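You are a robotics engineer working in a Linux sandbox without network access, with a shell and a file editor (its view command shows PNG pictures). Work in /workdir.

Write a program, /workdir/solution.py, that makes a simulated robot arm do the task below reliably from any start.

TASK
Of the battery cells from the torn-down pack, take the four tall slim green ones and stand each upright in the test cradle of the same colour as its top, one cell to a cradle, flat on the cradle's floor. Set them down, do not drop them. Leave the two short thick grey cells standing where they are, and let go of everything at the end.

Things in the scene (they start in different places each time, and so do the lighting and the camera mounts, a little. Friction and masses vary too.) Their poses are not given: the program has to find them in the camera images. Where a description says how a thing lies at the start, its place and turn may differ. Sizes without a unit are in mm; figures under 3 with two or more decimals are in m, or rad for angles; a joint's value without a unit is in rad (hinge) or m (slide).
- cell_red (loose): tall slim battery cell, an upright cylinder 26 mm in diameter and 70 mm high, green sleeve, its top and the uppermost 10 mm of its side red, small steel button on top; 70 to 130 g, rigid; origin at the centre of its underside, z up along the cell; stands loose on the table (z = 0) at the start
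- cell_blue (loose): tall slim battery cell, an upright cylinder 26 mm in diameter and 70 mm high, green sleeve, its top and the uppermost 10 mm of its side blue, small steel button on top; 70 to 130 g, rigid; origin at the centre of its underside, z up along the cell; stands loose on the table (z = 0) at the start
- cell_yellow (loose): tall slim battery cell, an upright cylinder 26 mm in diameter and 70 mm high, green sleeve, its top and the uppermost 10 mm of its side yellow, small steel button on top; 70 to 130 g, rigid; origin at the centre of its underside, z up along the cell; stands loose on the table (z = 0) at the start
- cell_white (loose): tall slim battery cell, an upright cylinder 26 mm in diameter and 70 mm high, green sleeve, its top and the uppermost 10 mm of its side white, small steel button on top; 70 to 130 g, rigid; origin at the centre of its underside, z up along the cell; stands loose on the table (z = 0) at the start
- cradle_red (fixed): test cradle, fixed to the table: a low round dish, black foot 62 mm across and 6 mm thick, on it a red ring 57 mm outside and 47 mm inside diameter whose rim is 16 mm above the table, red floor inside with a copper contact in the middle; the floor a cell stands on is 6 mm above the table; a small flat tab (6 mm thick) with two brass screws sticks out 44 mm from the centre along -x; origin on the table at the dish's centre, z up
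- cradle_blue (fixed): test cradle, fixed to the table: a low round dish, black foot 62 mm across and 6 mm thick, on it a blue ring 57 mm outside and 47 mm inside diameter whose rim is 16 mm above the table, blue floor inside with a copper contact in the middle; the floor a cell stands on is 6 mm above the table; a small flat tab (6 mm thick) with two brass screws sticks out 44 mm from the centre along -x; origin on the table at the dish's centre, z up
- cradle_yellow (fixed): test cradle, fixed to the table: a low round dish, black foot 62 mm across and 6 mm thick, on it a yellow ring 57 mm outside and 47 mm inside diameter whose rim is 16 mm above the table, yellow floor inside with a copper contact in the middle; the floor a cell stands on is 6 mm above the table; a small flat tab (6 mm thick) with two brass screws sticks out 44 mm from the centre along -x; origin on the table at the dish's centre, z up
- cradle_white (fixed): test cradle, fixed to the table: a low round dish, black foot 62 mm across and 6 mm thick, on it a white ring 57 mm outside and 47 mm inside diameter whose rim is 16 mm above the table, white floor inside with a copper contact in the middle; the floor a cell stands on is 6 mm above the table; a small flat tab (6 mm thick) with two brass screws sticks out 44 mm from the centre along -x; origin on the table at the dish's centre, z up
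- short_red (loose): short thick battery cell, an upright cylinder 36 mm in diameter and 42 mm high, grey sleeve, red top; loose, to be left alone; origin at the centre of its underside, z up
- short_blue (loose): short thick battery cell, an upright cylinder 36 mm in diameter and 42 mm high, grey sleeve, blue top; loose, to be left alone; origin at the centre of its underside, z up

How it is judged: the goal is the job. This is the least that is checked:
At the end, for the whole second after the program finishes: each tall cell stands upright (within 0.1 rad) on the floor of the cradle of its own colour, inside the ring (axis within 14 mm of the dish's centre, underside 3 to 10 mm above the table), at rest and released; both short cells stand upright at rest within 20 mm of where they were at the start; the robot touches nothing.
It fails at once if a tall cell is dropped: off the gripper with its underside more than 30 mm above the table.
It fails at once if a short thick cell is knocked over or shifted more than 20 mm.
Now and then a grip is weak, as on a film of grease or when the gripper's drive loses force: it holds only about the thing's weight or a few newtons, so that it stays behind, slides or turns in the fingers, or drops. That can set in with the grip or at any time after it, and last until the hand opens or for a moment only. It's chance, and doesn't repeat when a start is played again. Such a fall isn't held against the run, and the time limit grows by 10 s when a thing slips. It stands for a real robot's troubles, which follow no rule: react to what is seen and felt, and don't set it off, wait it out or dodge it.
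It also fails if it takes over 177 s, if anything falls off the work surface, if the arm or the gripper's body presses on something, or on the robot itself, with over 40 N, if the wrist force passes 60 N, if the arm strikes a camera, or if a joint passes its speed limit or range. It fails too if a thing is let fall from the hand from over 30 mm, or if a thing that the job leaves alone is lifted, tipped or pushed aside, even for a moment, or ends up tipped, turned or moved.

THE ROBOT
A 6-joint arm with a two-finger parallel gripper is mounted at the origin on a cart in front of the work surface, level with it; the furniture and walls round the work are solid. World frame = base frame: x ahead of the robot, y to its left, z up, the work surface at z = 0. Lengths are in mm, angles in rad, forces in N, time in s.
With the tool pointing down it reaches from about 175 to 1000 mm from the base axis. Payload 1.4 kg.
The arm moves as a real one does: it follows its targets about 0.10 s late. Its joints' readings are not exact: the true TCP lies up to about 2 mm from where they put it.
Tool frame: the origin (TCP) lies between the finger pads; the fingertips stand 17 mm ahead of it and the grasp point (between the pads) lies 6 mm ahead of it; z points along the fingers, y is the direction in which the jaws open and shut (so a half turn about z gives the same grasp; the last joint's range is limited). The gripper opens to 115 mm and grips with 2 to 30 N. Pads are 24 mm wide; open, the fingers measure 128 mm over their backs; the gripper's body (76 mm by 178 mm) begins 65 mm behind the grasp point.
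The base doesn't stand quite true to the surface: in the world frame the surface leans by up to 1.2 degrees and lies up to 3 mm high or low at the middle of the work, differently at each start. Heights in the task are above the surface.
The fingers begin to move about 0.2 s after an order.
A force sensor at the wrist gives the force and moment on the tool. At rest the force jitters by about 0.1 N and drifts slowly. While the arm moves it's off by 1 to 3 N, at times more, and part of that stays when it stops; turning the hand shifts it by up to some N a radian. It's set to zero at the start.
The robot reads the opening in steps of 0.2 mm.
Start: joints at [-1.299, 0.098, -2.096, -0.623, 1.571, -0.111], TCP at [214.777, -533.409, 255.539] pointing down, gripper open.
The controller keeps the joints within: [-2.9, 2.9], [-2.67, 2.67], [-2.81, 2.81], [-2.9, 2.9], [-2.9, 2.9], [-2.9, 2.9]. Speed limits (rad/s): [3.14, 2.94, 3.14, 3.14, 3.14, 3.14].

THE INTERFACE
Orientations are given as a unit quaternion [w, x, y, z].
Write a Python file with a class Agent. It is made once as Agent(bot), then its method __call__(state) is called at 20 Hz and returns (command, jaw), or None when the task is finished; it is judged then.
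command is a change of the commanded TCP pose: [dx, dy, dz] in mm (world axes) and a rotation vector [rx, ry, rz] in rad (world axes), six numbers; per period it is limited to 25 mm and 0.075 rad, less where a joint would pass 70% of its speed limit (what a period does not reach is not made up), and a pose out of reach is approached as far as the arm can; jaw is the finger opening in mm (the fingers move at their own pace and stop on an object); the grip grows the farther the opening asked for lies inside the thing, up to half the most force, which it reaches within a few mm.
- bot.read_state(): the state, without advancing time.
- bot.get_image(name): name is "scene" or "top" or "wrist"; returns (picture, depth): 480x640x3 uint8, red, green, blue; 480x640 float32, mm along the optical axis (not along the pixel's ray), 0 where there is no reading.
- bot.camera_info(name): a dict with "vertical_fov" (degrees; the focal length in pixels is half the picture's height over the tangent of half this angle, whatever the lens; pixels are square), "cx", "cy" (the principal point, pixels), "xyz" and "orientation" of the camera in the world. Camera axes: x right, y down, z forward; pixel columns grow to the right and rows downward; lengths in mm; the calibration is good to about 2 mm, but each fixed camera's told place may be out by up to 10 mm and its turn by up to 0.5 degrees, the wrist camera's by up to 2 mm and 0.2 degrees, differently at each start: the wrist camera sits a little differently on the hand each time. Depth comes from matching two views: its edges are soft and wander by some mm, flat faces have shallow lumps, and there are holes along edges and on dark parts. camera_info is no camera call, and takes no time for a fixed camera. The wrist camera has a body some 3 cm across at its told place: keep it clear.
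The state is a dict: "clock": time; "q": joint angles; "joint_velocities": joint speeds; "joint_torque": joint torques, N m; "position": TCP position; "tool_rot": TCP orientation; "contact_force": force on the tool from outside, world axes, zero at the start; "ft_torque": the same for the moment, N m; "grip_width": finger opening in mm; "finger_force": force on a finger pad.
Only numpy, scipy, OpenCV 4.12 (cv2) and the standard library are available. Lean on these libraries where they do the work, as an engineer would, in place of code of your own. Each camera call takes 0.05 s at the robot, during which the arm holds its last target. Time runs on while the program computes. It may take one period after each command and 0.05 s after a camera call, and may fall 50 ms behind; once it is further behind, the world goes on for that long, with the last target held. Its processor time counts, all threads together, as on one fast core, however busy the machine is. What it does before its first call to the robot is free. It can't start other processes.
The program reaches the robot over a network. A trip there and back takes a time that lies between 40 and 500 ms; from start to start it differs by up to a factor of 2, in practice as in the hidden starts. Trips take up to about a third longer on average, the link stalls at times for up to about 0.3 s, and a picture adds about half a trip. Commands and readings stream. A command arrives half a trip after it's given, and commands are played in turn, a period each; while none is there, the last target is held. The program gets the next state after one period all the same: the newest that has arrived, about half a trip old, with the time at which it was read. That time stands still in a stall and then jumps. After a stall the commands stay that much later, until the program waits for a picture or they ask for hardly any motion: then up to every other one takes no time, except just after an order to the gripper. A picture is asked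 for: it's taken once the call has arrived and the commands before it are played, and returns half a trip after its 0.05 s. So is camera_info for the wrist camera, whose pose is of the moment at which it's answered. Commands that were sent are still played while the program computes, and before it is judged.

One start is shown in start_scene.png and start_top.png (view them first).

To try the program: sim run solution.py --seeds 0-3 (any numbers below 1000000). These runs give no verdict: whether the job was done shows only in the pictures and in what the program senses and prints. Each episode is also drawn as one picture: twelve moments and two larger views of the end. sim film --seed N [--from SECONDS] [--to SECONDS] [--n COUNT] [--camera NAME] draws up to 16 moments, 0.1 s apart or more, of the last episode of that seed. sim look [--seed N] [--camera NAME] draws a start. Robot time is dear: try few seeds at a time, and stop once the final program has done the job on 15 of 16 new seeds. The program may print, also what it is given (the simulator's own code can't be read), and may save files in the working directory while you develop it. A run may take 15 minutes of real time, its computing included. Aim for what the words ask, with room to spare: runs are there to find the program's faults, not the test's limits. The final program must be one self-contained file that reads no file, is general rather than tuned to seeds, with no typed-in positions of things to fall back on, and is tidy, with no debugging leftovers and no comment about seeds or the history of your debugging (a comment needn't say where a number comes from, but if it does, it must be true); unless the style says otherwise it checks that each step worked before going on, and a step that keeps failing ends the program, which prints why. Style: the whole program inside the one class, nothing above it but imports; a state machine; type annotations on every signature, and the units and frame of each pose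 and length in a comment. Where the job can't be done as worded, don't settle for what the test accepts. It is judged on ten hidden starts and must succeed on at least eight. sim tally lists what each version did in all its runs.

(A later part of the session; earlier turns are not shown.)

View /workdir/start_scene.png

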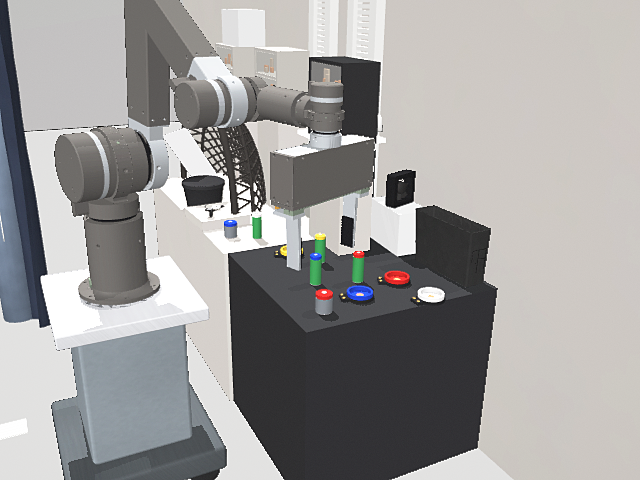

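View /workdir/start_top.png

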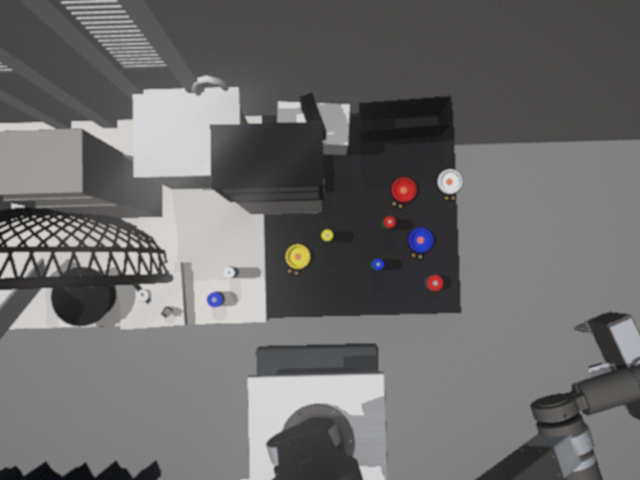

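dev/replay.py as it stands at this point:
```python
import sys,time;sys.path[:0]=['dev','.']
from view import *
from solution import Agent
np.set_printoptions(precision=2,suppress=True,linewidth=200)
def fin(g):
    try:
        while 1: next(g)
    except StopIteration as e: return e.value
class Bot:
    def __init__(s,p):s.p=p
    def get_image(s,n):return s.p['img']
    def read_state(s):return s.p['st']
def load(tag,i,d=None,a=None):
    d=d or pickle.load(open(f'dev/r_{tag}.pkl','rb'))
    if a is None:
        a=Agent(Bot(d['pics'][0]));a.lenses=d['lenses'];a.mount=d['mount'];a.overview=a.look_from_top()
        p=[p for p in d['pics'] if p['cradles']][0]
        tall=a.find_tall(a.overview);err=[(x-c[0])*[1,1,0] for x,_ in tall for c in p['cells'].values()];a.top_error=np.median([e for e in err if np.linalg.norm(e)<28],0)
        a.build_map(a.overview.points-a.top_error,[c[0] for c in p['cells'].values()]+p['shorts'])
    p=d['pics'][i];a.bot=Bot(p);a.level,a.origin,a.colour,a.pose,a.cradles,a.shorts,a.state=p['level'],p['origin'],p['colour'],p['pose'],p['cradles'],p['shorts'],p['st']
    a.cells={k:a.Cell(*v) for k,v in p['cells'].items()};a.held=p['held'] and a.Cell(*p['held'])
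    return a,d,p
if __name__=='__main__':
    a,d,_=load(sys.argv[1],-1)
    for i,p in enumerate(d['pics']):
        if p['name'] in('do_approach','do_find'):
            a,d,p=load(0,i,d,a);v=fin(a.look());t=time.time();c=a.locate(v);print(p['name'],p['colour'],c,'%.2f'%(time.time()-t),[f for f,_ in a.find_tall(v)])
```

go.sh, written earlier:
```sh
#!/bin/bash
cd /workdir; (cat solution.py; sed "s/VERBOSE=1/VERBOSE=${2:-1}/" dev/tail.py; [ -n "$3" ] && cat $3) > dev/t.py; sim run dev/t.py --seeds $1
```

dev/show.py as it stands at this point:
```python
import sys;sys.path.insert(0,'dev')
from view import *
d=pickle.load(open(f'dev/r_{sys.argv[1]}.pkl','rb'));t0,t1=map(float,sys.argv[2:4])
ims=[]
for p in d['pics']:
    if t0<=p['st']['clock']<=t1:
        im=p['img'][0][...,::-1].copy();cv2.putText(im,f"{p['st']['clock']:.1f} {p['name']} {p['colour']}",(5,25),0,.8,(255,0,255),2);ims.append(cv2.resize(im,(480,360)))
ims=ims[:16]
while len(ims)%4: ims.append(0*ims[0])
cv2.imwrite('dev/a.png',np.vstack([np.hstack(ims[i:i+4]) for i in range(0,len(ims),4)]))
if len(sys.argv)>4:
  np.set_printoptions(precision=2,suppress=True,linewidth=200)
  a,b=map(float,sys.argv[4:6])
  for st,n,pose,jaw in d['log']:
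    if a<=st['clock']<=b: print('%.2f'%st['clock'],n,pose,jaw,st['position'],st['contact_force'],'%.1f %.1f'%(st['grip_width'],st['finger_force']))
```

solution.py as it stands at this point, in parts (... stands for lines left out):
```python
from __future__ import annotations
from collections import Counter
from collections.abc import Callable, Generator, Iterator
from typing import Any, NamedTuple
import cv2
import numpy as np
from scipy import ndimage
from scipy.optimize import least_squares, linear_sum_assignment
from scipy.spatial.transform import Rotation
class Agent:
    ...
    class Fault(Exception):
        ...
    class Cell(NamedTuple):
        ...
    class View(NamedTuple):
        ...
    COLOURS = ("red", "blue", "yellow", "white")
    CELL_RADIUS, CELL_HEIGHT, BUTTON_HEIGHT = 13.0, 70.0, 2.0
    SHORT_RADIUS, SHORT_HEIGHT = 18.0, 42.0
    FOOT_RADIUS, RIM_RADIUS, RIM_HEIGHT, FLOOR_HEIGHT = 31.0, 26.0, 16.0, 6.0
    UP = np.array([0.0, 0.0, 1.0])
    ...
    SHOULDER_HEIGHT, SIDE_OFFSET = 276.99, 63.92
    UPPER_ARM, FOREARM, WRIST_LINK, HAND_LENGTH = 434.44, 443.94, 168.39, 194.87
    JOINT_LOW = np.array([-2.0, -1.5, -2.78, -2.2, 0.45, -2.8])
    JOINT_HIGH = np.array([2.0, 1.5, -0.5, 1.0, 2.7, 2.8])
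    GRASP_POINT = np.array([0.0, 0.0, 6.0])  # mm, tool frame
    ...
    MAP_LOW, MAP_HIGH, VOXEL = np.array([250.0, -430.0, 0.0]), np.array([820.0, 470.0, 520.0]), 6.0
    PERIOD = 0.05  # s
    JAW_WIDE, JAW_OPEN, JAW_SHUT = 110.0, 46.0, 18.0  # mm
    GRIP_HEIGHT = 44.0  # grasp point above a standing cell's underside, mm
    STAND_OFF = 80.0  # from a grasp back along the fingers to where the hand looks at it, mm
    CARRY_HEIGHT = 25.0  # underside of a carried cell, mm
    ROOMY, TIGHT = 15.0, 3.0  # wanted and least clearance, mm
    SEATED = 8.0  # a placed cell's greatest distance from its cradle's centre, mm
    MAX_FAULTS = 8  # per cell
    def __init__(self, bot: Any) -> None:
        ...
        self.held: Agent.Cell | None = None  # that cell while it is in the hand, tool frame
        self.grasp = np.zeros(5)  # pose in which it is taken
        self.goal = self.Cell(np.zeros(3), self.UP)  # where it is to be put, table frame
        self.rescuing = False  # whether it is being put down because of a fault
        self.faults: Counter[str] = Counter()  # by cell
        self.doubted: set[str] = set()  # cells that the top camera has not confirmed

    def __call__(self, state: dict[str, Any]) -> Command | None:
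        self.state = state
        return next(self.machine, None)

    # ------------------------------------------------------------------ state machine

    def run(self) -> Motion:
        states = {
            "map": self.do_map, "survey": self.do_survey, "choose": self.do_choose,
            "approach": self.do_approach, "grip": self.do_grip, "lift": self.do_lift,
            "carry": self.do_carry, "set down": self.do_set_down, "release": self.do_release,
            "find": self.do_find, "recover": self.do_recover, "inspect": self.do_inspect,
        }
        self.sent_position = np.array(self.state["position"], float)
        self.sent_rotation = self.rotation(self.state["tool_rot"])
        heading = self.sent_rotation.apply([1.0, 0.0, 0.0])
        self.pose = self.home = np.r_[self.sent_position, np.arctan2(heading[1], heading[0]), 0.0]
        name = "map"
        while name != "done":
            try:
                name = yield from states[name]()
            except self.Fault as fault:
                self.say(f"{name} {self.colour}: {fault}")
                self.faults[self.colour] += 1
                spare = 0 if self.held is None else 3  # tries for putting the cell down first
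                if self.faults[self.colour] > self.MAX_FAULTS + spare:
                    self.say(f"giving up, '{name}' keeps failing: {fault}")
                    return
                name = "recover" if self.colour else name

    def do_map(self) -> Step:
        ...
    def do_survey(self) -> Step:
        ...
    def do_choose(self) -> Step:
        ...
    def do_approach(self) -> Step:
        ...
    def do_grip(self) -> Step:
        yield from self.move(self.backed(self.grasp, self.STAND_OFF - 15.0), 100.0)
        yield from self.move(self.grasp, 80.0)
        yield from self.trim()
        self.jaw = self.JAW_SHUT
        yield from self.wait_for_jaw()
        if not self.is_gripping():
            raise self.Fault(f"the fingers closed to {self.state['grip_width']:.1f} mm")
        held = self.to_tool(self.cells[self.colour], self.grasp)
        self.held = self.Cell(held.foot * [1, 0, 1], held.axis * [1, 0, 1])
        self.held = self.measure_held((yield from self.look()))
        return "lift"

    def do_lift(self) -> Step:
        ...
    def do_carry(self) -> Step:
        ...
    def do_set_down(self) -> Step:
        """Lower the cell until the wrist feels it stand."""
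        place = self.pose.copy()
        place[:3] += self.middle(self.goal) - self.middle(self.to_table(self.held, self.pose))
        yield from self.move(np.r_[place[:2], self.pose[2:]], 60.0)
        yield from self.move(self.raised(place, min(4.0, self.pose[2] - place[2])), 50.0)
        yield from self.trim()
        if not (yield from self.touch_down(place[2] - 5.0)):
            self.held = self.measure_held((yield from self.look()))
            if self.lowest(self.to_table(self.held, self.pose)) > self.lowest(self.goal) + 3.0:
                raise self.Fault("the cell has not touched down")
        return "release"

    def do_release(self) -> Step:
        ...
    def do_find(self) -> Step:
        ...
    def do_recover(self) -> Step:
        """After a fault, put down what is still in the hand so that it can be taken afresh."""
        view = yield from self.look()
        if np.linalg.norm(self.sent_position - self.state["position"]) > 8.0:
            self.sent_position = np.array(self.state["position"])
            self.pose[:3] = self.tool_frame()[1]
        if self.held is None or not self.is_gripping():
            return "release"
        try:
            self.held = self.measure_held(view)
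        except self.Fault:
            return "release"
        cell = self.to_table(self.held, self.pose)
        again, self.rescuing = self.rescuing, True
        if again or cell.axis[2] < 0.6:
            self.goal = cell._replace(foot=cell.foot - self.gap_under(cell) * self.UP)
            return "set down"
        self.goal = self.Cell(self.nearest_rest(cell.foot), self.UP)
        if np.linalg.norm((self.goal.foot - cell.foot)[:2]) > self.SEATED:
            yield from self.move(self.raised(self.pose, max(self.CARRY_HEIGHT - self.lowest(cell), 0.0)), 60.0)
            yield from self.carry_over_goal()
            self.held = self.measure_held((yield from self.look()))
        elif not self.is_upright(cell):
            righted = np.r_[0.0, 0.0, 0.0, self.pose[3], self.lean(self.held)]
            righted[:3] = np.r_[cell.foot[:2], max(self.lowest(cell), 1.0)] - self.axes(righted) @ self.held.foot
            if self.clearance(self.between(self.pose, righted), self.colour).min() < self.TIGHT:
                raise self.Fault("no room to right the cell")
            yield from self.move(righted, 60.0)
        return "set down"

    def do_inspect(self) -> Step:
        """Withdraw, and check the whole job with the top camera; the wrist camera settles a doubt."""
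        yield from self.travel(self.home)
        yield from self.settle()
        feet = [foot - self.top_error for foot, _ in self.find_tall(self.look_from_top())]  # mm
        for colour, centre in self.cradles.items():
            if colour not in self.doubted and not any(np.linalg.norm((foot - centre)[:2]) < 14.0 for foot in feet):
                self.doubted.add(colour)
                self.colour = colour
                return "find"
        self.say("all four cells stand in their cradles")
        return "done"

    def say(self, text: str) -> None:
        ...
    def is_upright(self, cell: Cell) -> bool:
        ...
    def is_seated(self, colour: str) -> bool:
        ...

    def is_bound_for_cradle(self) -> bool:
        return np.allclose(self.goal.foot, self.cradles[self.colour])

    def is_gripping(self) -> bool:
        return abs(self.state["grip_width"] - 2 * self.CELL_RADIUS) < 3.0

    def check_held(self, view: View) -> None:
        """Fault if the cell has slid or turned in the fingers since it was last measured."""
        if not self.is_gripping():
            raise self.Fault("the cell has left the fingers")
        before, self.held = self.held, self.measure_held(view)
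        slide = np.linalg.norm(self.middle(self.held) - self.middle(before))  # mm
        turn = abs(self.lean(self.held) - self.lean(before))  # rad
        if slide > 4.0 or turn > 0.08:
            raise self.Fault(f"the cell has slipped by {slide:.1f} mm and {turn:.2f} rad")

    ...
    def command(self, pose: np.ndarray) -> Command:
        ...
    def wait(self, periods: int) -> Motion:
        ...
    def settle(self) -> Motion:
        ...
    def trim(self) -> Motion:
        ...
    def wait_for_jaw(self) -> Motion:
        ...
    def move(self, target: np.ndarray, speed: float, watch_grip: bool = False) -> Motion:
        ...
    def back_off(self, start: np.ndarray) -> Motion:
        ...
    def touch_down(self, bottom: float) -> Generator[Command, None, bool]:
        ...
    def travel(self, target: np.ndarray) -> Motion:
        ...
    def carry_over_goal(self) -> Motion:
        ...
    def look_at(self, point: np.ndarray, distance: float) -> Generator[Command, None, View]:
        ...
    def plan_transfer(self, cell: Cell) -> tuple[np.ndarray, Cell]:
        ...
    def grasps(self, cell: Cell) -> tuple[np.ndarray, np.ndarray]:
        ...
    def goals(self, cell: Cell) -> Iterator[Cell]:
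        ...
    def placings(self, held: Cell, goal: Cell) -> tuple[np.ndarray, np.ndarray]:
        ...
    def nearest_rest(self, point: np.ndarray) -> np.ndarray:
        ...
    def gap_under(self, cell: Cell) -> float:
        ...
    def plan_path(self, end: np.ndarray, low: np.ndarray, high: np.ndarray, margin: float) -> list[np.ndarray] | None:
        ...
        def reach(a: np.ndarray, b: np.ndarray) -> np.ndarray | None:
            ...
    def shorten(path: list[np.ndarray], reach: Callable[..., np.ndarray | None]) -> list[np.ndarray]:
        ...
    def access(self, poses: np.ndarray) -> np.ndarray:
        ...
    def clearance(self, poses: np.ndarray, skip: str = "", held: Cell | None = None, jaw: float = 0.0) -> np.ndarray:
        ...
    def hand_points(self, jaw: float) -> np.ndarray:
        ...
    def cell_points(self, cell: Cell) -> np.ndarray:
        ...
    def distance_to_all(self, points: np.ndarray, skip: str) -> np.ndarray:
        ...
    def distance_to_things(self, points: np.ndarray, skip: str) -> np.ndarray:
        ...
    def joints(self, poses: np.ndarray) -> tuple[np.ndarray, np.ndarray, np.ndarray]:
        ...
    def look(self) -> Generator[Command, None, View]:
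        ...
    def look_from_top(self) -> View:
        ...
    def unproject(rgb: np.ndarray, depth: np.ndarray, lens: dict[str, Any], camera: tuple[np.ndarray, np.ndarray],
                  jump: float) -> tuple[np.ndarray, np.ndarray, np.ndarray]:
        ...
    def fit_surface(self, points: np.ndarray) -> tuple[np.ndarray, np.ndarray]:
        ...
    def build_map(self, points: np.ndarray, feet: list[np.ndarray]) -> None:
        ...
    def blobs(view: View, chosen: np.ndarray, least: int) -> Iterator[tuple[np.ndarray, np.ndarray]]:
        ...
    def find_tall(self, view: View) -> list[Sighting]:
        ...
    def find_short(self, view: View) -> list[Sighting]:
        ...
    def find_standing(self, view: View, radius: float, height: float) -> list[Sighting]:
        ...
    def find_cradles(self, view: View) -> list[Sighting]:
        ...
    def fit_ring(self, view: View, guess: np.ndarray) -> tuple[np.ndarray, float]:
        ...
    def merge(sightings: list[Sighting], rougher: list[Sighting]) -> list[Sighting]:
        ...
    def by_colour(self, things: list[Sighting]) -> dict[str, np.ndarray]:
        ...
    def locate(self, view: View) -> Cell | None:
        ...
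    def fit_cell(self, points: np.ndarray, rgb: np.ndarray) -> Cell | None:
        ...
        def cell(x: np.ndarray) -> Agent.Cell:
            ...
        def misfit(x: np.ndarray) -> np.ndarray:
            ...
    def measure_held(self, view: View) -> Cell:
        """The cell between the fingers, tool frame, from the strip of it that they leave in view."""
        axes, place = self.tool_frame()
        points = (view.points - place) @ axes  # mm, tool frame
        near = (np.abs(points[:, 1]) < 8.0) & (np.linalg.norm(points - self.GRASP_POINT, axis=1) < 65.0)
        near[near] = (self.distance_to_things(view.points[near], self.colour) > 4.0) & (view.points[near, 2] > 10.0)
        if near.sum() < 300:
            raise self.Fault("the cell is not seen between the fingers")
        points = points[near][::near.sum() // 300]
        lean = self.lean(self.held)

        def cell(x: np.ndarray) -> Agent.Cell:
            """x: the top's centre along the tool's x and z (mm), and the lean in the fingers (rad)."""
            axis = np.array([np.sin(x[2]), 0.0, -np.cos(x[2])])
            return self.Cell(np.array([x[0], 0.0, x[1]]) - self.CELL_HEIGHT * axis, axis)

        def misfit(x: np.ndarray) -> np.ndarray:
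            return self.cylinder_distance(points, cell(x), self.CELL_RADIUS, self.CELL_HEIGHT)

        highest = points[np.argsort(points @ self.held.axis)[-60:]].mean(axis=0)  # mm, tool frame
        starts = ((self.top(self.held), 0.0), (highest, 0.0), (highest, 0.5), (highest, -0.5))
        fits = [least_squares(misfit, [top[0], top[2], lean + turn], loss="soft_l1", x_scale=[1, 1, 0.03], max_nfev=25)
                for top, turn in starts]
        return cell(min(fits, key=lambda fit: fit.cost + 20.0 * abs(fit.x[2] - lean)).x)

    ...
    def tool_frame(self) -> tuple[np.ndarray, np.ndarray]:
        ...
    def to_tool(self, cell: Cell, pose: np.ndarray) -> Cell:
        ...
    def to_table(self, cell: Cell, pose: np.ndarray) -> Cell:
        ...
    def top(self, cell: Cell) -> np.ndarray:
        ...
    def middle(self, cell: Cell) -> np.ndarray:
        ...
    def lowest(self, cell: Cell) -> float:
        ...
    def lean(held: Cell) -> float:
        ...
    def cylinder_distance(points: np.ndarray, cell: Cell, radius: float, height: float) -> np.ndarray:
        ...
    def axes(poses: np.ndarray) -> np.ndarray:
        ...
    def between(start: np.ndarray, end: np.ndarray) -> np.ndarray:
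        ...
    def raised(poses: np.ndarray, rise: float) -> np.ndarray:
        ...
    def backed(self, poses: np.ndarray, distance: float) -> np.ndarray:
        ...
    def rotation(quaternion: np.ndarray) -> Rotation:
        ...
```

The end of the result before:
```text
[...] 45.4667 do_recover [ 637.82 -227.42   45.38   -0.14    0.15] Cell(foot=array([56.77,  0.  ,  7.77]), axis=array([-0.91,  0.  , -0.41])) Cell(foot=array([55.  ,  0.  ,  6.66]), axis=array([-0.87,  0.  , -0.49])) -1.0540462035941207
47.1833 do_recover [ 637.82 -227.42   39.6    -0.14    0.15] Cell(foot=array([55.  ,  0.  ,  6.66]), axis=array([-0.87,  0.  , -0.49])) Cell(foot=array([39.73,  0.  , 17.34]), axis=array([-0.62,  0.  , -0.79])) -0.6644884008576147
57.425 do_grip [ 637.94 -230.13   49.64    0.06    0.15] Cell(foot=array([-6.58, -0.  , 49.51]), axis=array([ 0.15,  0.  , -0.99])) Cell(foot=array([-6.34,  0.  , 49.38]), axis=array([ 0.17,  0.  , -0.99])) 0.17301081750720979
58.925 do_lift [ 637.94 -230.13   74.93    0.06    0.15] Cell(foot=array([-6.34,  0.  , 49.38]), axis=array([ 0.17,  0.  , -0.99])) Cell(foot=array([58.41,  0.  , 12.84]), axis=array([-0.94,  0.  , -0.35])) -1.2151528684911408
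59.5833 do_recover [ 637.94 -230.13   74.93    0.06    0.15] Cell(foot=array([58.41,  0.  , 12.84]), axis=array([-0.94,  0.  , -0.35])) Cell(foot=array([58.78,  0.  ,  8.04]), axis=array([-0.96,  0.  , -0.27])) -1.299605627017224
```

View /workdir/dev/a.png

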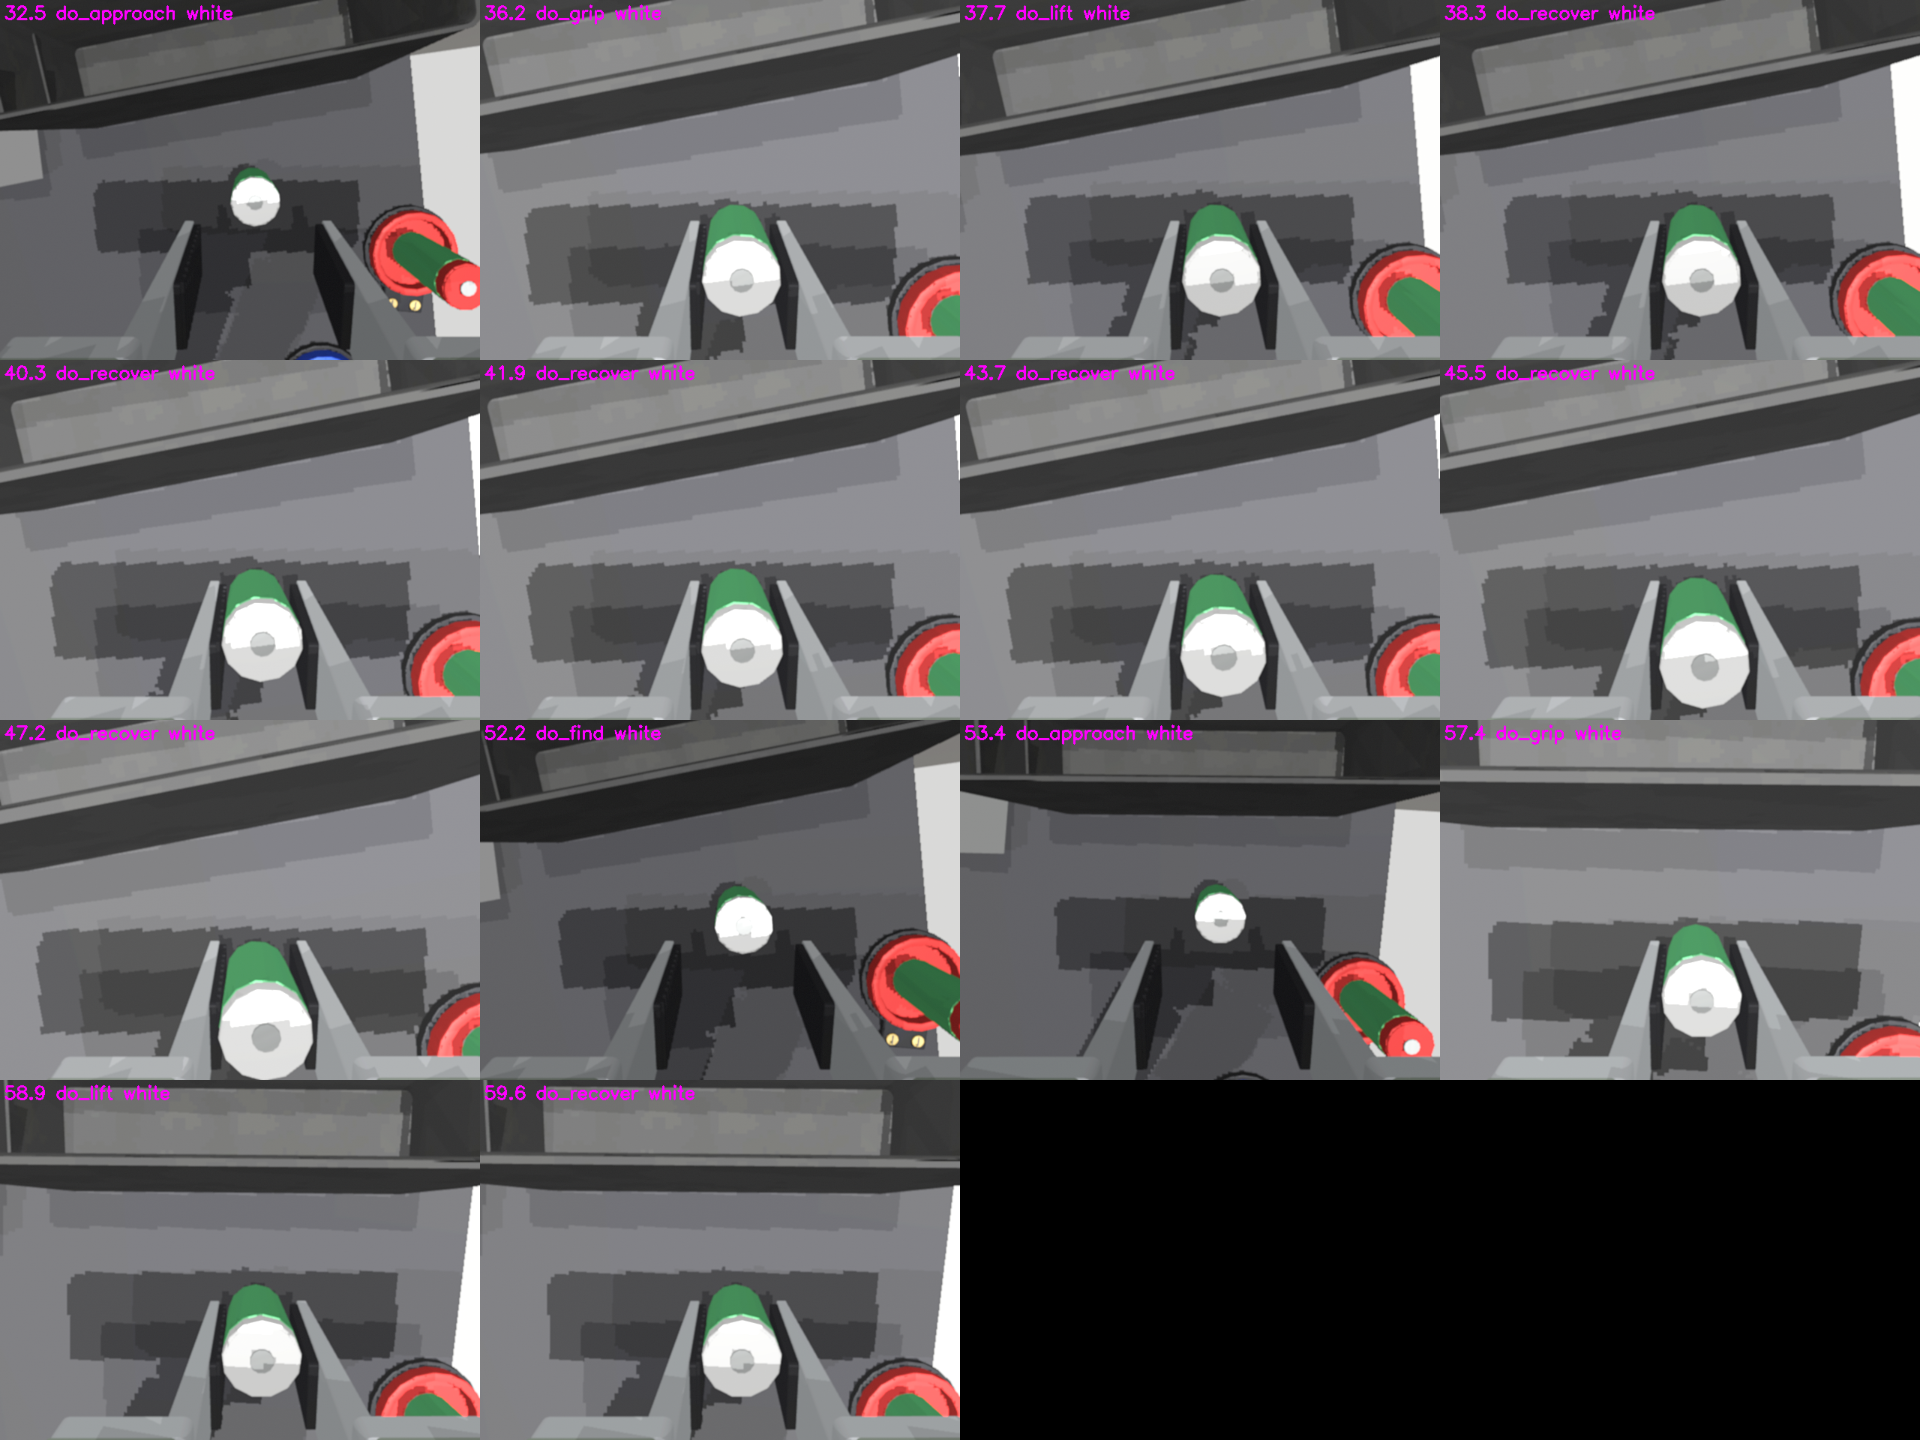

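```bash
cd /workdir; cat > dev/strip.py <<'E'
import sys;sys.path[:0]=['dev','.']
from replay import *
a,d,_=load(sys.argv[1],0);ims=[]
for i,p in enumerate(d['pics']):
    if p['held'] is not None and float(sys.argv[2])<p['st']['clock']<float(sys.argv[3]):
        a,d,p=load(0,i,d,a);v=fin(a.look());ax,pl=a.tool_frame();P=(v.points-pl)@ax;k=(abs(P[:,1])<8)&(abs(P)<79).all(1)
        im=np.full((480,480,3),90,'u1');im[((P[k,2]+80)*3).astype(int),((P[k,0]+80)*3).astype(int)]=v.rgb[k][:,::-1]
        try:
            h=a.measure_held(v);n=np.array([h.axis[2],0,-h.axis[0]])*13
            c=np.array([h.foot+n,h.foot-n,a.top(h)-n,a.top(h)+n])[:,[0,2]];cv2.polylines(im,[((c+80)*3).astype(int)],True,(255,0,255))
        except a.Fault as f: print(f)
        cv2.putText(im,f"{p['st']['clock']:.1f} {p['name']}",(5,25),0,.7,(255,255,255));ims.append(im)
ims=ims[:12]
while len(ims)%4: ims.append(0*ims[0])
cv2.imwrite('dev/b.png',np.vstack([np.hstack(ims[i:i+4]) for i in range(0,len(ims),4)]))
E
python3 dev/strip.py 37613 0 42
```

View /workdir/dev/b.png

View /workdir/pics/film_14_3.png

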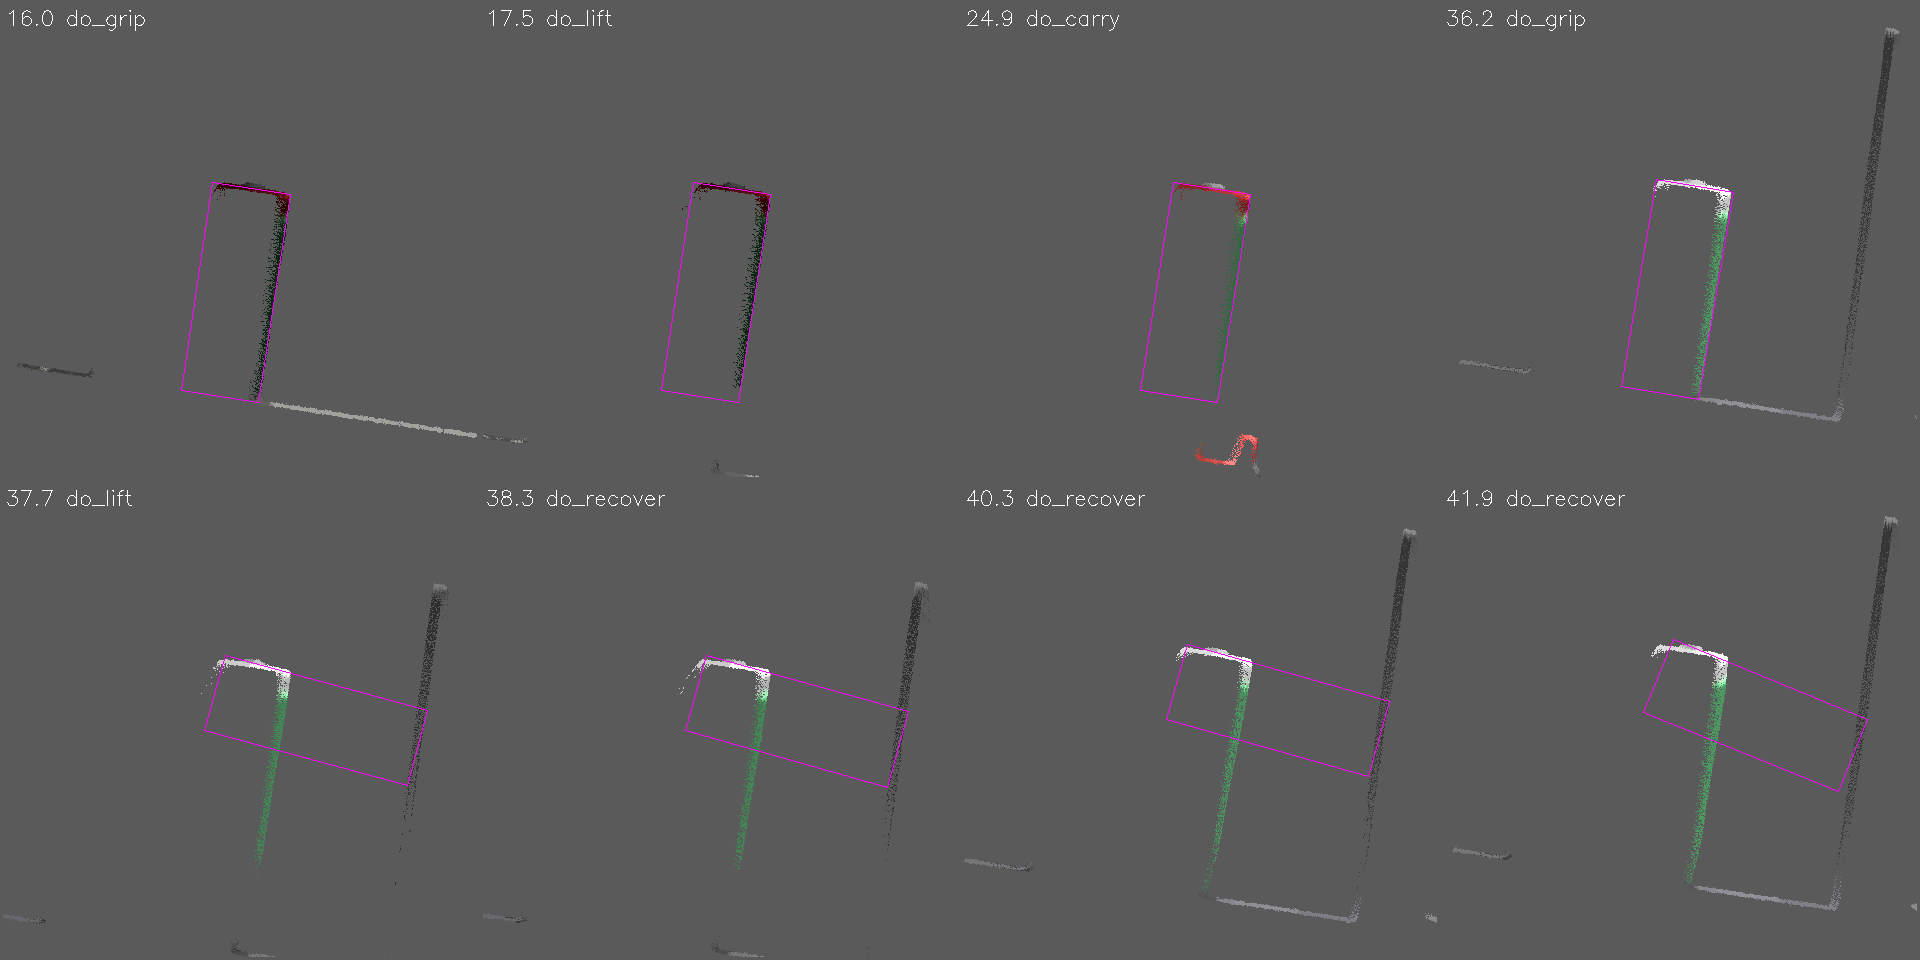

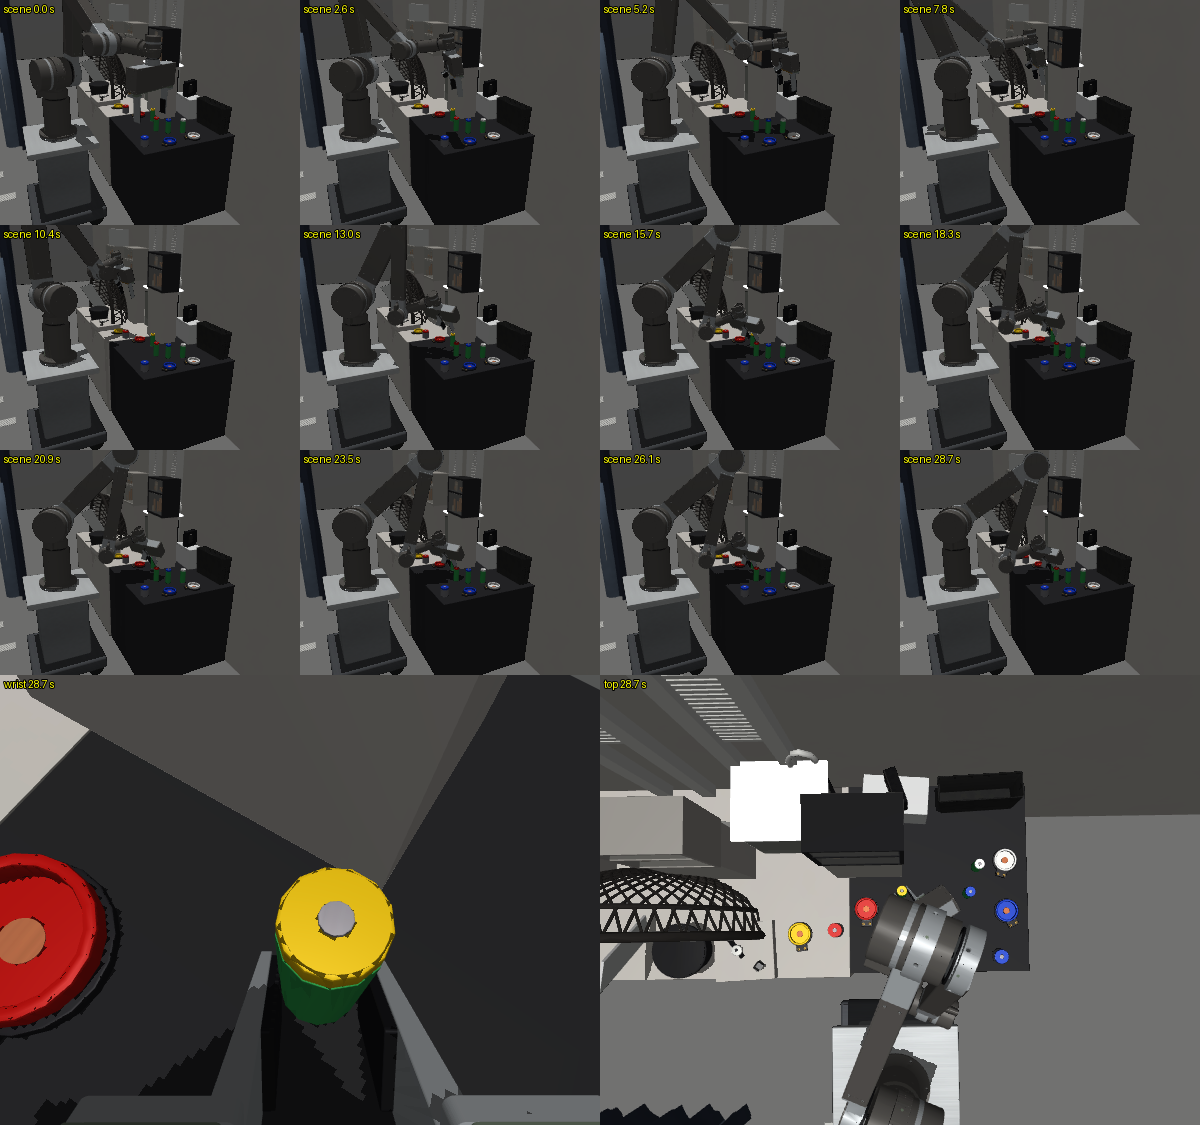

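```bash
cd /workdir; cat > dev/ed.py <<'E'
s=open('/workdir/solution.py').read()
def rep(a,b):
    global s
    assert s.count(a)==1,(s.count(a),a)
    s=s.replace(a,b)
def between(a,b,new):
    global s
    i=s.index(a);j=s.index(b,i);s=s[:i]+new+s[j:]
def save(): open('/workdir/solution.py','w').write(s)
E
python3 - <<'E'
import sys;sys.path.insert(0,'dev')
from ed import *
between("        points = (view.points - place) @ axes  # mm, tool frame\n","        lean = self.lean(self.held)",'''        points = (view.points - place) @ axes  # mm, tool frame
        near = (np.abs(points[:, 1]) < 8.0) & (np.linalg.norm(points - self.GRASP_POINT, axis=1) < 70.0)
        near[near] = (self.distance_to_all(view.points[near], self.colour) > 4.0) & (view.points[near, 2] > 10.0)
        patches = [(patch - place) @ axes for patch, _ in self.blobs(view, near, 150)]  # mm, tool frame
        patches = [patch for patch in patches if np.abs(patch[:, 0]).min() < 25.0 + self.CELL_RADIUS]
        if sum(map(len, patches)) < 600:
            raise self.Fault("the cell is not seen between the fingers")
        points = np.vstack(patches)
        points = points[::len(points) // 300]
''')
rep('''        fits = [least_squares(misfit, [top[0], top[2], lean + turn], loss="soft_l1", x_scale=[1, 1, 0.03], max_nfev=25)
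                for top, turn in starts]
        return cell(min(fits, key=lambda fit: fit.cost + 20.0 * abs(fit.x[2] - lean)).x)
''','''        fits = [least_squares(misfit, [top[0], top[2], lean + turn], loss="cauchy", x_scale=[1, 1, 0.03], max_nfev=25)
                for top, turn in starts]
        best = min(fits, key=lambda fit: fit.cost + 30.0 * abs(fit.x[2] - lean))
        if np.mean(np.abs(best.fun) < 2.0) < 0.75:
            raise self.Fault("what is seen between the fingers is not shaped like the cell")
        return cell(best.x)
''')
rep('''        self.held = self.measure_held((yield from self.look()))
        return "lift"''','''        self.check_held((yield from self.look()), 8.0, 0.2)
        return "lift"''')
rep('''    def check_held(self, view: View) -> None:
        """Fault if the cell has slid or turned in the fingers since it was last measured."""''','''    def check_held(self, view: View, most_slide: float = 4.0, most_turn: float = 0.1) -> None:
        """Measure the cell in the fingers; fault if it has slid (mm) or turned (rad) more than this."""''')
rep("slide > 4.0 or turn > 0.08","slide > most_slide or turn > most_turn")
between('''        if self.held is None or not self.is_gripping():
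            return "release"
        try:''','''        self.goal = self.Cell(self.nearest_rest''','''        if self.held is None or not self.is_gripping():
            return "release"
        if self.rescuing:
            return "let down"
        self.rescuing = True
        self.held = self.measure_held(view)
        cell = self.to_table(self.held, self.pose)
        if cell.axis[2] < 0.6:
            return "let down"
''')
rep('''    def do_inspect(''','''    def do_let_down(self) -> Step:
        """Lower the cell where it is and as it is, by feel, and let go once something bears it."""
        try:
            self.held = self.measure_held((yield from self.look()))
        except self.Fault:
            self.say("lowering the cell by feel alone")
        gap = self.gap_under(self.to_table(self.held, self.pose))  # mm
        yield from self.move(self.raised(self.pose, -max(gap - 15.0, 0.0)), 25.0)
        yield from self.settle()
        yield from self.touch_down(self.pose[2] - min(gap, 15.0) - 3.0)
        return "release"

    def do_inspect(''')
rep('''"recover": self.do_recover, "inspect": self.do_inspect,''','''"recover": self.do_recover, "let down": self.do_let_down,
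            "inspect": self.do_inspect,''')
save()
s=open('dev/tail.py').read()
s=s[:s.index("    def __call__")]+'''    def dump(s):
        tag='%d'%(s.lenses['top']['xyz'][0]*100)
        pickle.dump(dict(log=s.log,pics=s.pics,lenses=s.lenses,mount=s.mount),open(f'/workdir/dev/r_{tag}.pkl','wb'))
        return tag
    def say(s,t):
        super().say(t)
        if 'run into' in t: print('tag',s.dump())
    def __call__(s,st):
        r=super().__call__(st); s.log.append((st,s.name,s.pose,s.jaw))
        if r is None: print('tag',s.dump(),'trip %.2f'%s.pics[0]['st']['clock'])
        return r
'''
open('dev/tail.py','w').write(s)
E
cat > dev/held.py <<'E'
import sys,glob;sys.path[:0]=['dev','.']
from replay import *
for tag in sys.argv[1:]:
  a,d,_=load(tag,0);last=None
  for i,p in enumerate(d['pics']):
    if p['held'] is not None:
        a,d,p=load(0,i,d,a);v=fin(a.look())
        if p['name']!='do_grip': a.held=last
        try: h=a.measure_held(v)
        except a.Fault as f: print(f);continue
        print(tag,p['name'],'%.1f %.3f'%(np.linalg.norm(a.middle(h)-a.middle(a.held)),a.lean(h)-a.lean(a.held)),end=' | ' if p['name']!='do_carry' else '\n');last=h
E
python3 dev/held.py 37613 37332 40710 36757; dev/go.sh 3,6,7
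```

```text
37613 do_grip 2.7 0.002 | 37613 do_lift 0.1 0.002 | 37613 do_carry 0.1 0.005
37613 do_grip 1.5 0.002 | 37613 do_lift 0.0 -0.000 | 37613 do_recover 0.0 0.000 | 37613 do_recover 4.0 0.031 | 37613 do_recover 1.0 -0.036 | 37613 do_recover 6.0 0.025 | 37613 do_recover 5.9 -0.003 | 37613 do_recover 5.5 0.003 | 37613 do_grip 0.6 0.003 | 37613 do_lift 0.1 0.006 | 37613 do_recover 0.2 -0.002 | 37332 do_grip 3.2 -0.006 | 37332 do_lift 0.3 -0.002 | 37332 do_carry 0.3 0.004
37332 do_grip 1.5 -0.002 | 37332 do_lift 0.0 -0.000 | 37332 do_carry 0.0 0.000
37332 do_grip 1.6 -0.001 | 37332 do_lift 0.1 0.000 | 37332 do_carry 0.1 -0.000
37332 do_grip 1.3 -0.001 | 37332 do_lift 0.1 -0.006 | 37332 do_carry 0.1 0.001
40710 do_grip 1.3 -0.006 | 40710 do_lift 0.2 -0.000 | 40710 do_carry 0.2 -0.001
40710 do_grip 1.7 -0.001 | 40710 do_lift 0.0 -0.003 | 40710 do_carry 0.0 0.004
40710 do_grip 1.8 0.001 | 40710 do_lift 0.0 -0.008 | 40710 do_carry 0.0 0.007
40710 do_grip 1.6 0.004 | 40710 do_lift 0.1 -0.005 | 40710 do_carry 0.0 0.001
36757 do_grip 0.7 -0.007 | 36757 do_lift 0.0 0.000 | 36757 do_carry 0.1 -0.000
36757 do_grip 1.3 -0.004 | 36757 do_lift 0.1 0.004 | 36757 do_carry 0.1 0.003
36757 do_grip 0.8 0.000 | 36757 do_lift 0.1 -0.002 | 36757 do_carry 0.1 -0.000
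36757 do_grip 1.9 -0.003 | 36757 do_lift 0.0 0.001 | 36757 do_carry 0.0 0.002
seed 3: ran (80.03 s, 1.81 s of it while the program computed)
  peaks (forces smoothed over 0.04 s; joint_speed as a share of its limit): {'wrist_N': 9.51, 'joint_speed': 0.32}
  printed:
      29.5 s  yellow stands in its cradle, 1.6 mm off centre
      45.9 s  red stands in its cradle, 0.7 mm off centre
      61.5 s  blue stands in its cradle, 2.4 mm off centre
      75.7 s  white stands in its cradle, 1.0 mm off centre
      78.3 s  all four cells stand in their cradles
    tag 36580 trip 0.46
seed 6: ran (82.81 s, 2.92 s of it while the program computed)
  peaks (forces smoothed over 0.04 s; joint_speed as a share of its limit): {'wrist_N': 11.37, 'joint_speed': 0.42}
  printed:
      18.6 s     path None 0.59s room [18.  9.]
      29.0 s  blue stands in its cradle, 1.9 mm off centre
      36.5 s     path None 0.67s room [18.  9.]
      48.0 s  yellow stands in its cradle, 1.2 mm off centre
      62.5 s  red stands in its cradle, 1.7 mm off centre
      78.8 s  white stands in its cradle, 1.4 mm off centre
      81.0 s  all four cells stand in their cradles
    tag 39265 trip 0.51
seed 7: ran (84.59 s, 2.51 s of it while the program computed)
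  peaks (forces smoothed over 0.04 s; joint_speed as a share of its limit): {'wrist_N': 11.09, 'joint_speed': 0.44}
  printed:
      17.5 s     path None 0.62s room [29.5  9. ]
      30.8 s  red stands in its cradle, 1.2 mm off centre
      46.2 s  white stands in its cradle, 1.5 mm off centre
      62.3 s  yellow stands in its cradle, 3.0 mm off centre
      69.8 s     path None 0.56s room [24.  9.]
      80.3 s  blue stands in its cradle, 2.1 mm off centre
      82.8 s  all four cells stand in their cradles
    tag 37613 trip 0.49
seed 3 drawn, picture: /workdir/pics/film_17_3.png
seed 6 drawn, picture: /workdir/pics/film_17_6.png
seed 7 drawn, picture: /workdir/pics/film_17_7.png
3 run
```

```bash
cd /workdir; cat > dev/h_slip.py <<'E'

Dev=Agent
class Agent(Dev):
    """harness: loosen the jaws during the carry; 'grease' also hides it from the finger sensors"""
    def __init__(s,bot):
        super().__init__(bot); s.done=set(); s.weak=None; s.n=0; s.r2=None
        rs=bot.read_state; s.bot.__class__.read_state=lambda _: s.fake(rs())
    def fake(s,st):
        if s.weak=='grease' and s.jaw<20 and s.held is not None: st=dict(st,finger_force=15.0,grip_width=25.6)
        return st
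    def __call__(s,st):
        r=super().__call__(s.fake(st))
        if r is None: return r
        if s.r2 is None and s.lenses: s.r2=np.random.default_rng(int(s.lenses['top']['xyz'][0]*100)); s.at=s.r2.integers(3,30)
        if s.name=='do_carry' and s.colour not in s.done and len(s.done)<3:
            s.n+=1
            if s.n>s.at:
                s.done.add(s.colour); s.weak=['grease','drive','grease'][len(s.done)-1]; s.n=0; s.at=s.r2.integers(3,30); s.say(f'HARNESS {s.weak} {s.colour} at {s.pose}')
        if s.jaw>30: s.weak=None
        return (r[0],26.3) if s.weak else r
E
cat > dev/h_tip.py <<'E'

Dev=Agent
class Agent(Dev):
    """harness: let a cell go while it leans, so that it falls over"""
    tipped=None
    def do_carry(s):
        if s.tipped is None: s.tipped=set(); s.r2=np.random.default_rng(int(s.lenses['top']['xyz'][0]*100))
        if s.colour not in s.tipped and len(s.tipped)<2:
            for _ in range(30):
                p=s.pose+[0,0,-18,s.r2.uniform(-1.3,1.3),s.r2.choice([-.5,.5])]
                if s.clearance(s.between(s.pose,p),s.colour).min()>8 and s.clearance(s.raised(p,80)[None],s.colour)[0]>8:
                    s.tipped.add(s.colour); yield from s.move(p,60); s.say(f'HARNESS tip {s.colour} {p}')
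                    j=s.jaw; s.jaw=46; yield from s.wait(12); s.jaw=j; yield from s.wait(6)
                    raise s.Fault('harness drop')
        return (yield from super().do_carry())
E
dev/go.sh 8-9 1 dev/h_slip.py; dev/go.sh 10-11 1 dev/h_tip.py
```

```text
seed 8: stopped at 138.41 s: the program stopped with an error, or used up its computing time (138.41 s, 3.23 s of it while the program computed)
  peaks (forces smoothed over 0.04 s; joint_speed as a share of its limit): {'wrist_N': 15.76, 'joint_speed': 0.38}
  printed:
    Traceback (most recent call last):
      File "/workdir/dev/t.py", line 1068, in __call__
        r=super().__call__(s.fake(st))
      File "/workdir/dev/t.py", line 1055, in __call__
        if r is None: print('tag',s.dump(),'trip %.2f'%s.pics[0]['st']['clock'])
                                  ~~~~~~^^
      File "/workdir/dev/t.py", line 1048, in dump
        pickle.dump(dict(log=s.log,pics=s.pics,lenses=s.lenses,mount=s.mount),open(f'/workdir/dev/r_{tag}.pkl','wb'))
        ~~~~~~~~~~~^^^^^^^^^^^^^^^^^^^^^^^^^^^^^^^^^^^^^^^^^^^^^^^^^^^^^^^^^^^^^^^^^^^^^^^^^^^^^^^^^^^^^^^^^^^^^^^^^^
    OSError: [Errno 27] File too large
      16.4 s  lift red: the grip has given way
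      20.7 s  red stands at [349. 263.]
      28.2 s  HARNESS grease red at [349.58 137.98  75.27   0.85   0.15]
      32.2 s  carry red: the cell has slipped by 31.0 mm and 0.64 rad
      37.7 s  set down red: the cell is not seen between the fingers
      39.0 s  lowering the cell by feel alone
      42.0 s  red lies at [ 330. -116.]
      42.1 s     transfer [359.82 -97.51  12.31] [-0.85 -0.52  0.  ] grasp [ 311.27 -127.37   21.     -2.59    0.  ] goal [371.68 -92.73  13.  ] [0.12 0.99 0.  ] 0.65s
      63.4 s  red lies at [377. -59.]
      63.5 s     transfer [373.4  -94.11  12.57] [ 0.1   0.99 -0.  ] grasp [378.53 -45.04  24.33  -1.68   0.4 ] goal [ 358.81 -224.48    6.  ] [0. 0. 1.] 0.45s
      87.1 s  red stands in its cradle, 2.2 mm off centre
      88.7 s  approach blue: the cell has moved
      90.6 s  blue stands at [ 411. -152.]
      97.1 s  HARNESS drive blue at [ 478.75 -175.4    76.19   -0.35    0.15]
      98.2 s  carry blue: the cell has slipped by 20.3 mm and 0.01 rad
     103.5 s  blue stands in its cradle, 1.7 mm off centre
     111.4 s  HARNESS grease yellow at [ 573.86 -259.95   76.16    0.18    0.15]
     112.1 s  carry yellow: the cell has slipped by 20.6 mm and 0.00 rad
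     117.5 s  yellow stands in its cradle, 0.9 mm off centre
     135.8 s  white stands in its cradle, 1.7 mm off centre
     138.0 s  all four cells stand in their cradles
seed 9: stopped at 100.67 s: the program stopped with an error, or used up its computing time (100.67 s, 3.06 s of it while the program computed)
  peaks (forces smoothed over 0.04 s; joint_speed as a share of its limit): {'wrist_N': 1.57, 'joint_speed': 0.34}
  printed:
    Traceback (most recent call last):
      File "/workdir/dev/t.py", line 1068, in __call__
        r=super().__call__(s.fake(st))
      File "/workdir/dev/t.py", line 1055, in __call__
        if r is None: print('tag',s.dump(),'trip %.2f'%s.pics[0]['st']['clock'])
                                  ~~~~~~^^
      File "/workdir/dev/t.py", line 1048, in dump
        pickle.dump(dict(log=s.log,pics=s.pics,lenses=s.lenses,mount=s.mount),open(f'/workdir/dev/r_{tag}.pkl','wb'))
        ~~~~~~~~~~~^^^^^^^^^^^^^^^^^^^^^^^^^^^^^^^^^^^^^^^^^^^^^^^^^^^^^^^^^^^^^^^^^^^^^^^^^^^^^^^^^^^^^^^^^^^^^^^^^^
    OSError: [Errno 27] File too large
      10.8 s  survey : 5 tall cells and 4 cradles seen
      21.4 s  survey : 5 tall cells and 4 cradles seen
      32.8 s  survey : 5 tall cells and 4 cradles seen
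      43.7 s  survey : 5 tall cells and 4 cradles seen
      55.5 s  survey : 5 tall cells and 4 cradles seen
      66.4 s  survey : 5 tall cells and 4 cradles seen
      77.8 s  survey : 5 tall cells and 4 cradles seen
      89.3 s  survey : 5 tall cells and 4 cradles seen
     100.5 s  survey : 5 tall cells and 4 cradles seen
     100.5 s  giving up, 'survey' keeps failing: 5 tall cells and 4 cradles seen
seed 8 drawn, picture: /workdir/pics/film_19_8.png
seed 9 drawn, picture: /workdir/pics/film_19_9.png
2 run
seed 10: stopped at 145.62 s: the program stopped with an error, or used up its computing time (145.62 s, 5.91 s of it while the program computed)
  peaks (forces smoothed over 0.04 s; joint_speed as a share of its limit): {'wrist_N': 10.52, 'joint_speed': 0.42}
  printed:
    Traceback (most recent call last):
      File "/workdir/dev/t.py", line 1055, in __call__
        if r is None: print('tag',s.dump(),'trip %.2f'%s.pics[0]['st']['clock'])
                                  ~~~~~~^^
      File "/workdir/dev/t.py", line 1048, in dump
        pickle.dump(dict(log=s.log,pics=s.pics,lenses=s.lenses,mount=s.mount),open(f'/workdir/dev/r_{tag}.pkl','wb'))
        ~~~~~~~~~~~^^^^^^^^^^^^^^^^^^^^^^^^^^^^^^^^^^^^^^^^^^^^^^^^^^^^^^^^^^^^^^^^^^^^^^^^^^^^^^^^^^^^^^^^^^^^^^^^^^
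    OSError: [Errno 27] File too large
      20.2 s  HARNESS tip white [420.67  55.91  56.93   1.21   0.65]
      21.1 s  carry white: harness drop
      24.4 s  white lies at [410.  35.]
      24.5 s     transfer [422.71  67.53  11.24] [-0.36 -0.93 -0.  ] grasp [408.36  30.05  24.77   1.21   0.55] goal [384.26 253.31   6.  ] [0. 0. 1.] 0.31s
      31.1 s     path None 0.91s room [24.  9.]
      49.1 s  white stands in its cradle, 3.5 mm off centre
      58.8 s  HARNESS tip yellow [ 400.52 -148.63   56.73    0.62   -0.2 ]
      59.7 s  carry yellow: harness drop
      63.0 s  yellow lies at [ 417. -136.]
      63.0 s     transfer [ 388.43 -156.26   13.07] [ 0.81  0.59 -0.01] grasp [ 402.48 -146.1    24.33   -2.52    0.4 ] goal [422.19   3.25  13.  ] [-0.12  0.99  0.  ] 1.71s
      85.3 s  yellow lies at [421.  36.]
      85.3 s     transfer [426.18   1.78  12.05] [-0.15  0.99 -0.01] grasp [416.96  62.59  24.24  -1.42   0.85] goal [464.67 173.06   6.  ] [0. 0. 1.] 0.15s
      92.4 s     path None 0.86s room [18.  9.]
     106.8 s  yellow stands in its cradle, 0.6 mm off centre
     124.7 s  blue stands in its cradle, 1.1 mm off centre
     142.3 s  red stands in its cradle, 2.7 mm off centre
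     145.1 s  all four cells stand in their cradles
seed 11: stopped at 162.38 s: the program stopped with an error, or used up its computing time (162.38 s, 3.54 s of it while the program computed)
  peaks (forces smoothed over 0.04 s; joint_speed as a share of its limit): {'wrist_N': 10.15, 'joint_speed': 0.43}
  printed:
    Traceback (most recent call last):
      File "/workdir/dev/t.py", line 1055, in __call__
        if r is None: print('tag',s.dump(),'trip %.2f'%s.pics[0]['st']['clock'])
                                  ~~~~~~^^
      File "/workdir/dev/t.py", line 1048, in dump
        pickle.dump(dict(log=s.log,pics=s.pics,lenses=s.lenses,mount=s.mount),open(f'/workdir/dev/r_{tag}.pkl','wb'))
        ~~~~~~~~~~~^^^^^^^^^^^^^^^^^^^^^^^^^^^^^^^^^^^^^^^^^^^^^^^^^^^^^^^^^^^^^^^^^^^^^^^^^^^^^^^^^^^^^^^^^^^^^^^^^^
    OSError: [Errno 27] File too large
      19.0 s  HARNESS tip red [388.33 240.35  56.93   1.89   0.65]
      19.9 s  carry red: harness drop
      25.6 s  red lies at [391. 223.]
      25.6 s     transfer [380.56 256.57  12.53] [ 0.3  -0.96  0.  ] grasp [392.22 219.    24.33   1.87   0.4 ] goal [340. 212.   0.] [0. 0. 1.] 0.68s
      44.9 s  red lies at [404.  62.]
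      45.0 s     transfer [405.11  52.12  12.83] [-0.04  0.27  0.96] grasp [403.24  64.56  53.91   1.72  -0.4 ] goal [450.45 154.92   6.  ] [0. 0. 1.] 0.12s
      50.5 s  approach red: the cell is not where it was
      55.5 s  red stands at [340. 209.]
      60.7 s  lift red: the grip has given way
      65.8 s  red stands at [340. 207.]
      80.4 s  red stands in its cradle, 1.1 mm off centre
      89.7 s  lift white: the cell has slipped by 20.8 mm and 0.01 rad
      94.8 s  white stands at [ 515. -220.]
     101.9 s  HARNESS tip white [ 514.48 -221.13   56.93   -1.14   -0.35]
     102.8 s  carry white: harness drop
     105.7 s  white lies at [ 522. -239.]
     105.8 s     transfer [ 507.05 -207.05   13.01] [ 0.43 -0.9  -0.  ] grasp [ 532.86 -261.36   24.77   -1.13   -0.55] goal [ 420.72 -161.23    6.  ] [0. 0. 1.] 0.20s
     124.3 s  white stands in its cradle, 1.4 mm off centre
     141.3 s  yellow stands in its cradle, 1.6 mm off centre
     158.8 s  blue stands in its cradle, 1.4 mm off centre
     162.1 s  all four cells stand in their cradles
seed 10 drawn, picture: /workdir/pics/film_21_10.png
seed 11 drawn, picture: /workdir/pics/film_21_11.png
2 run
```

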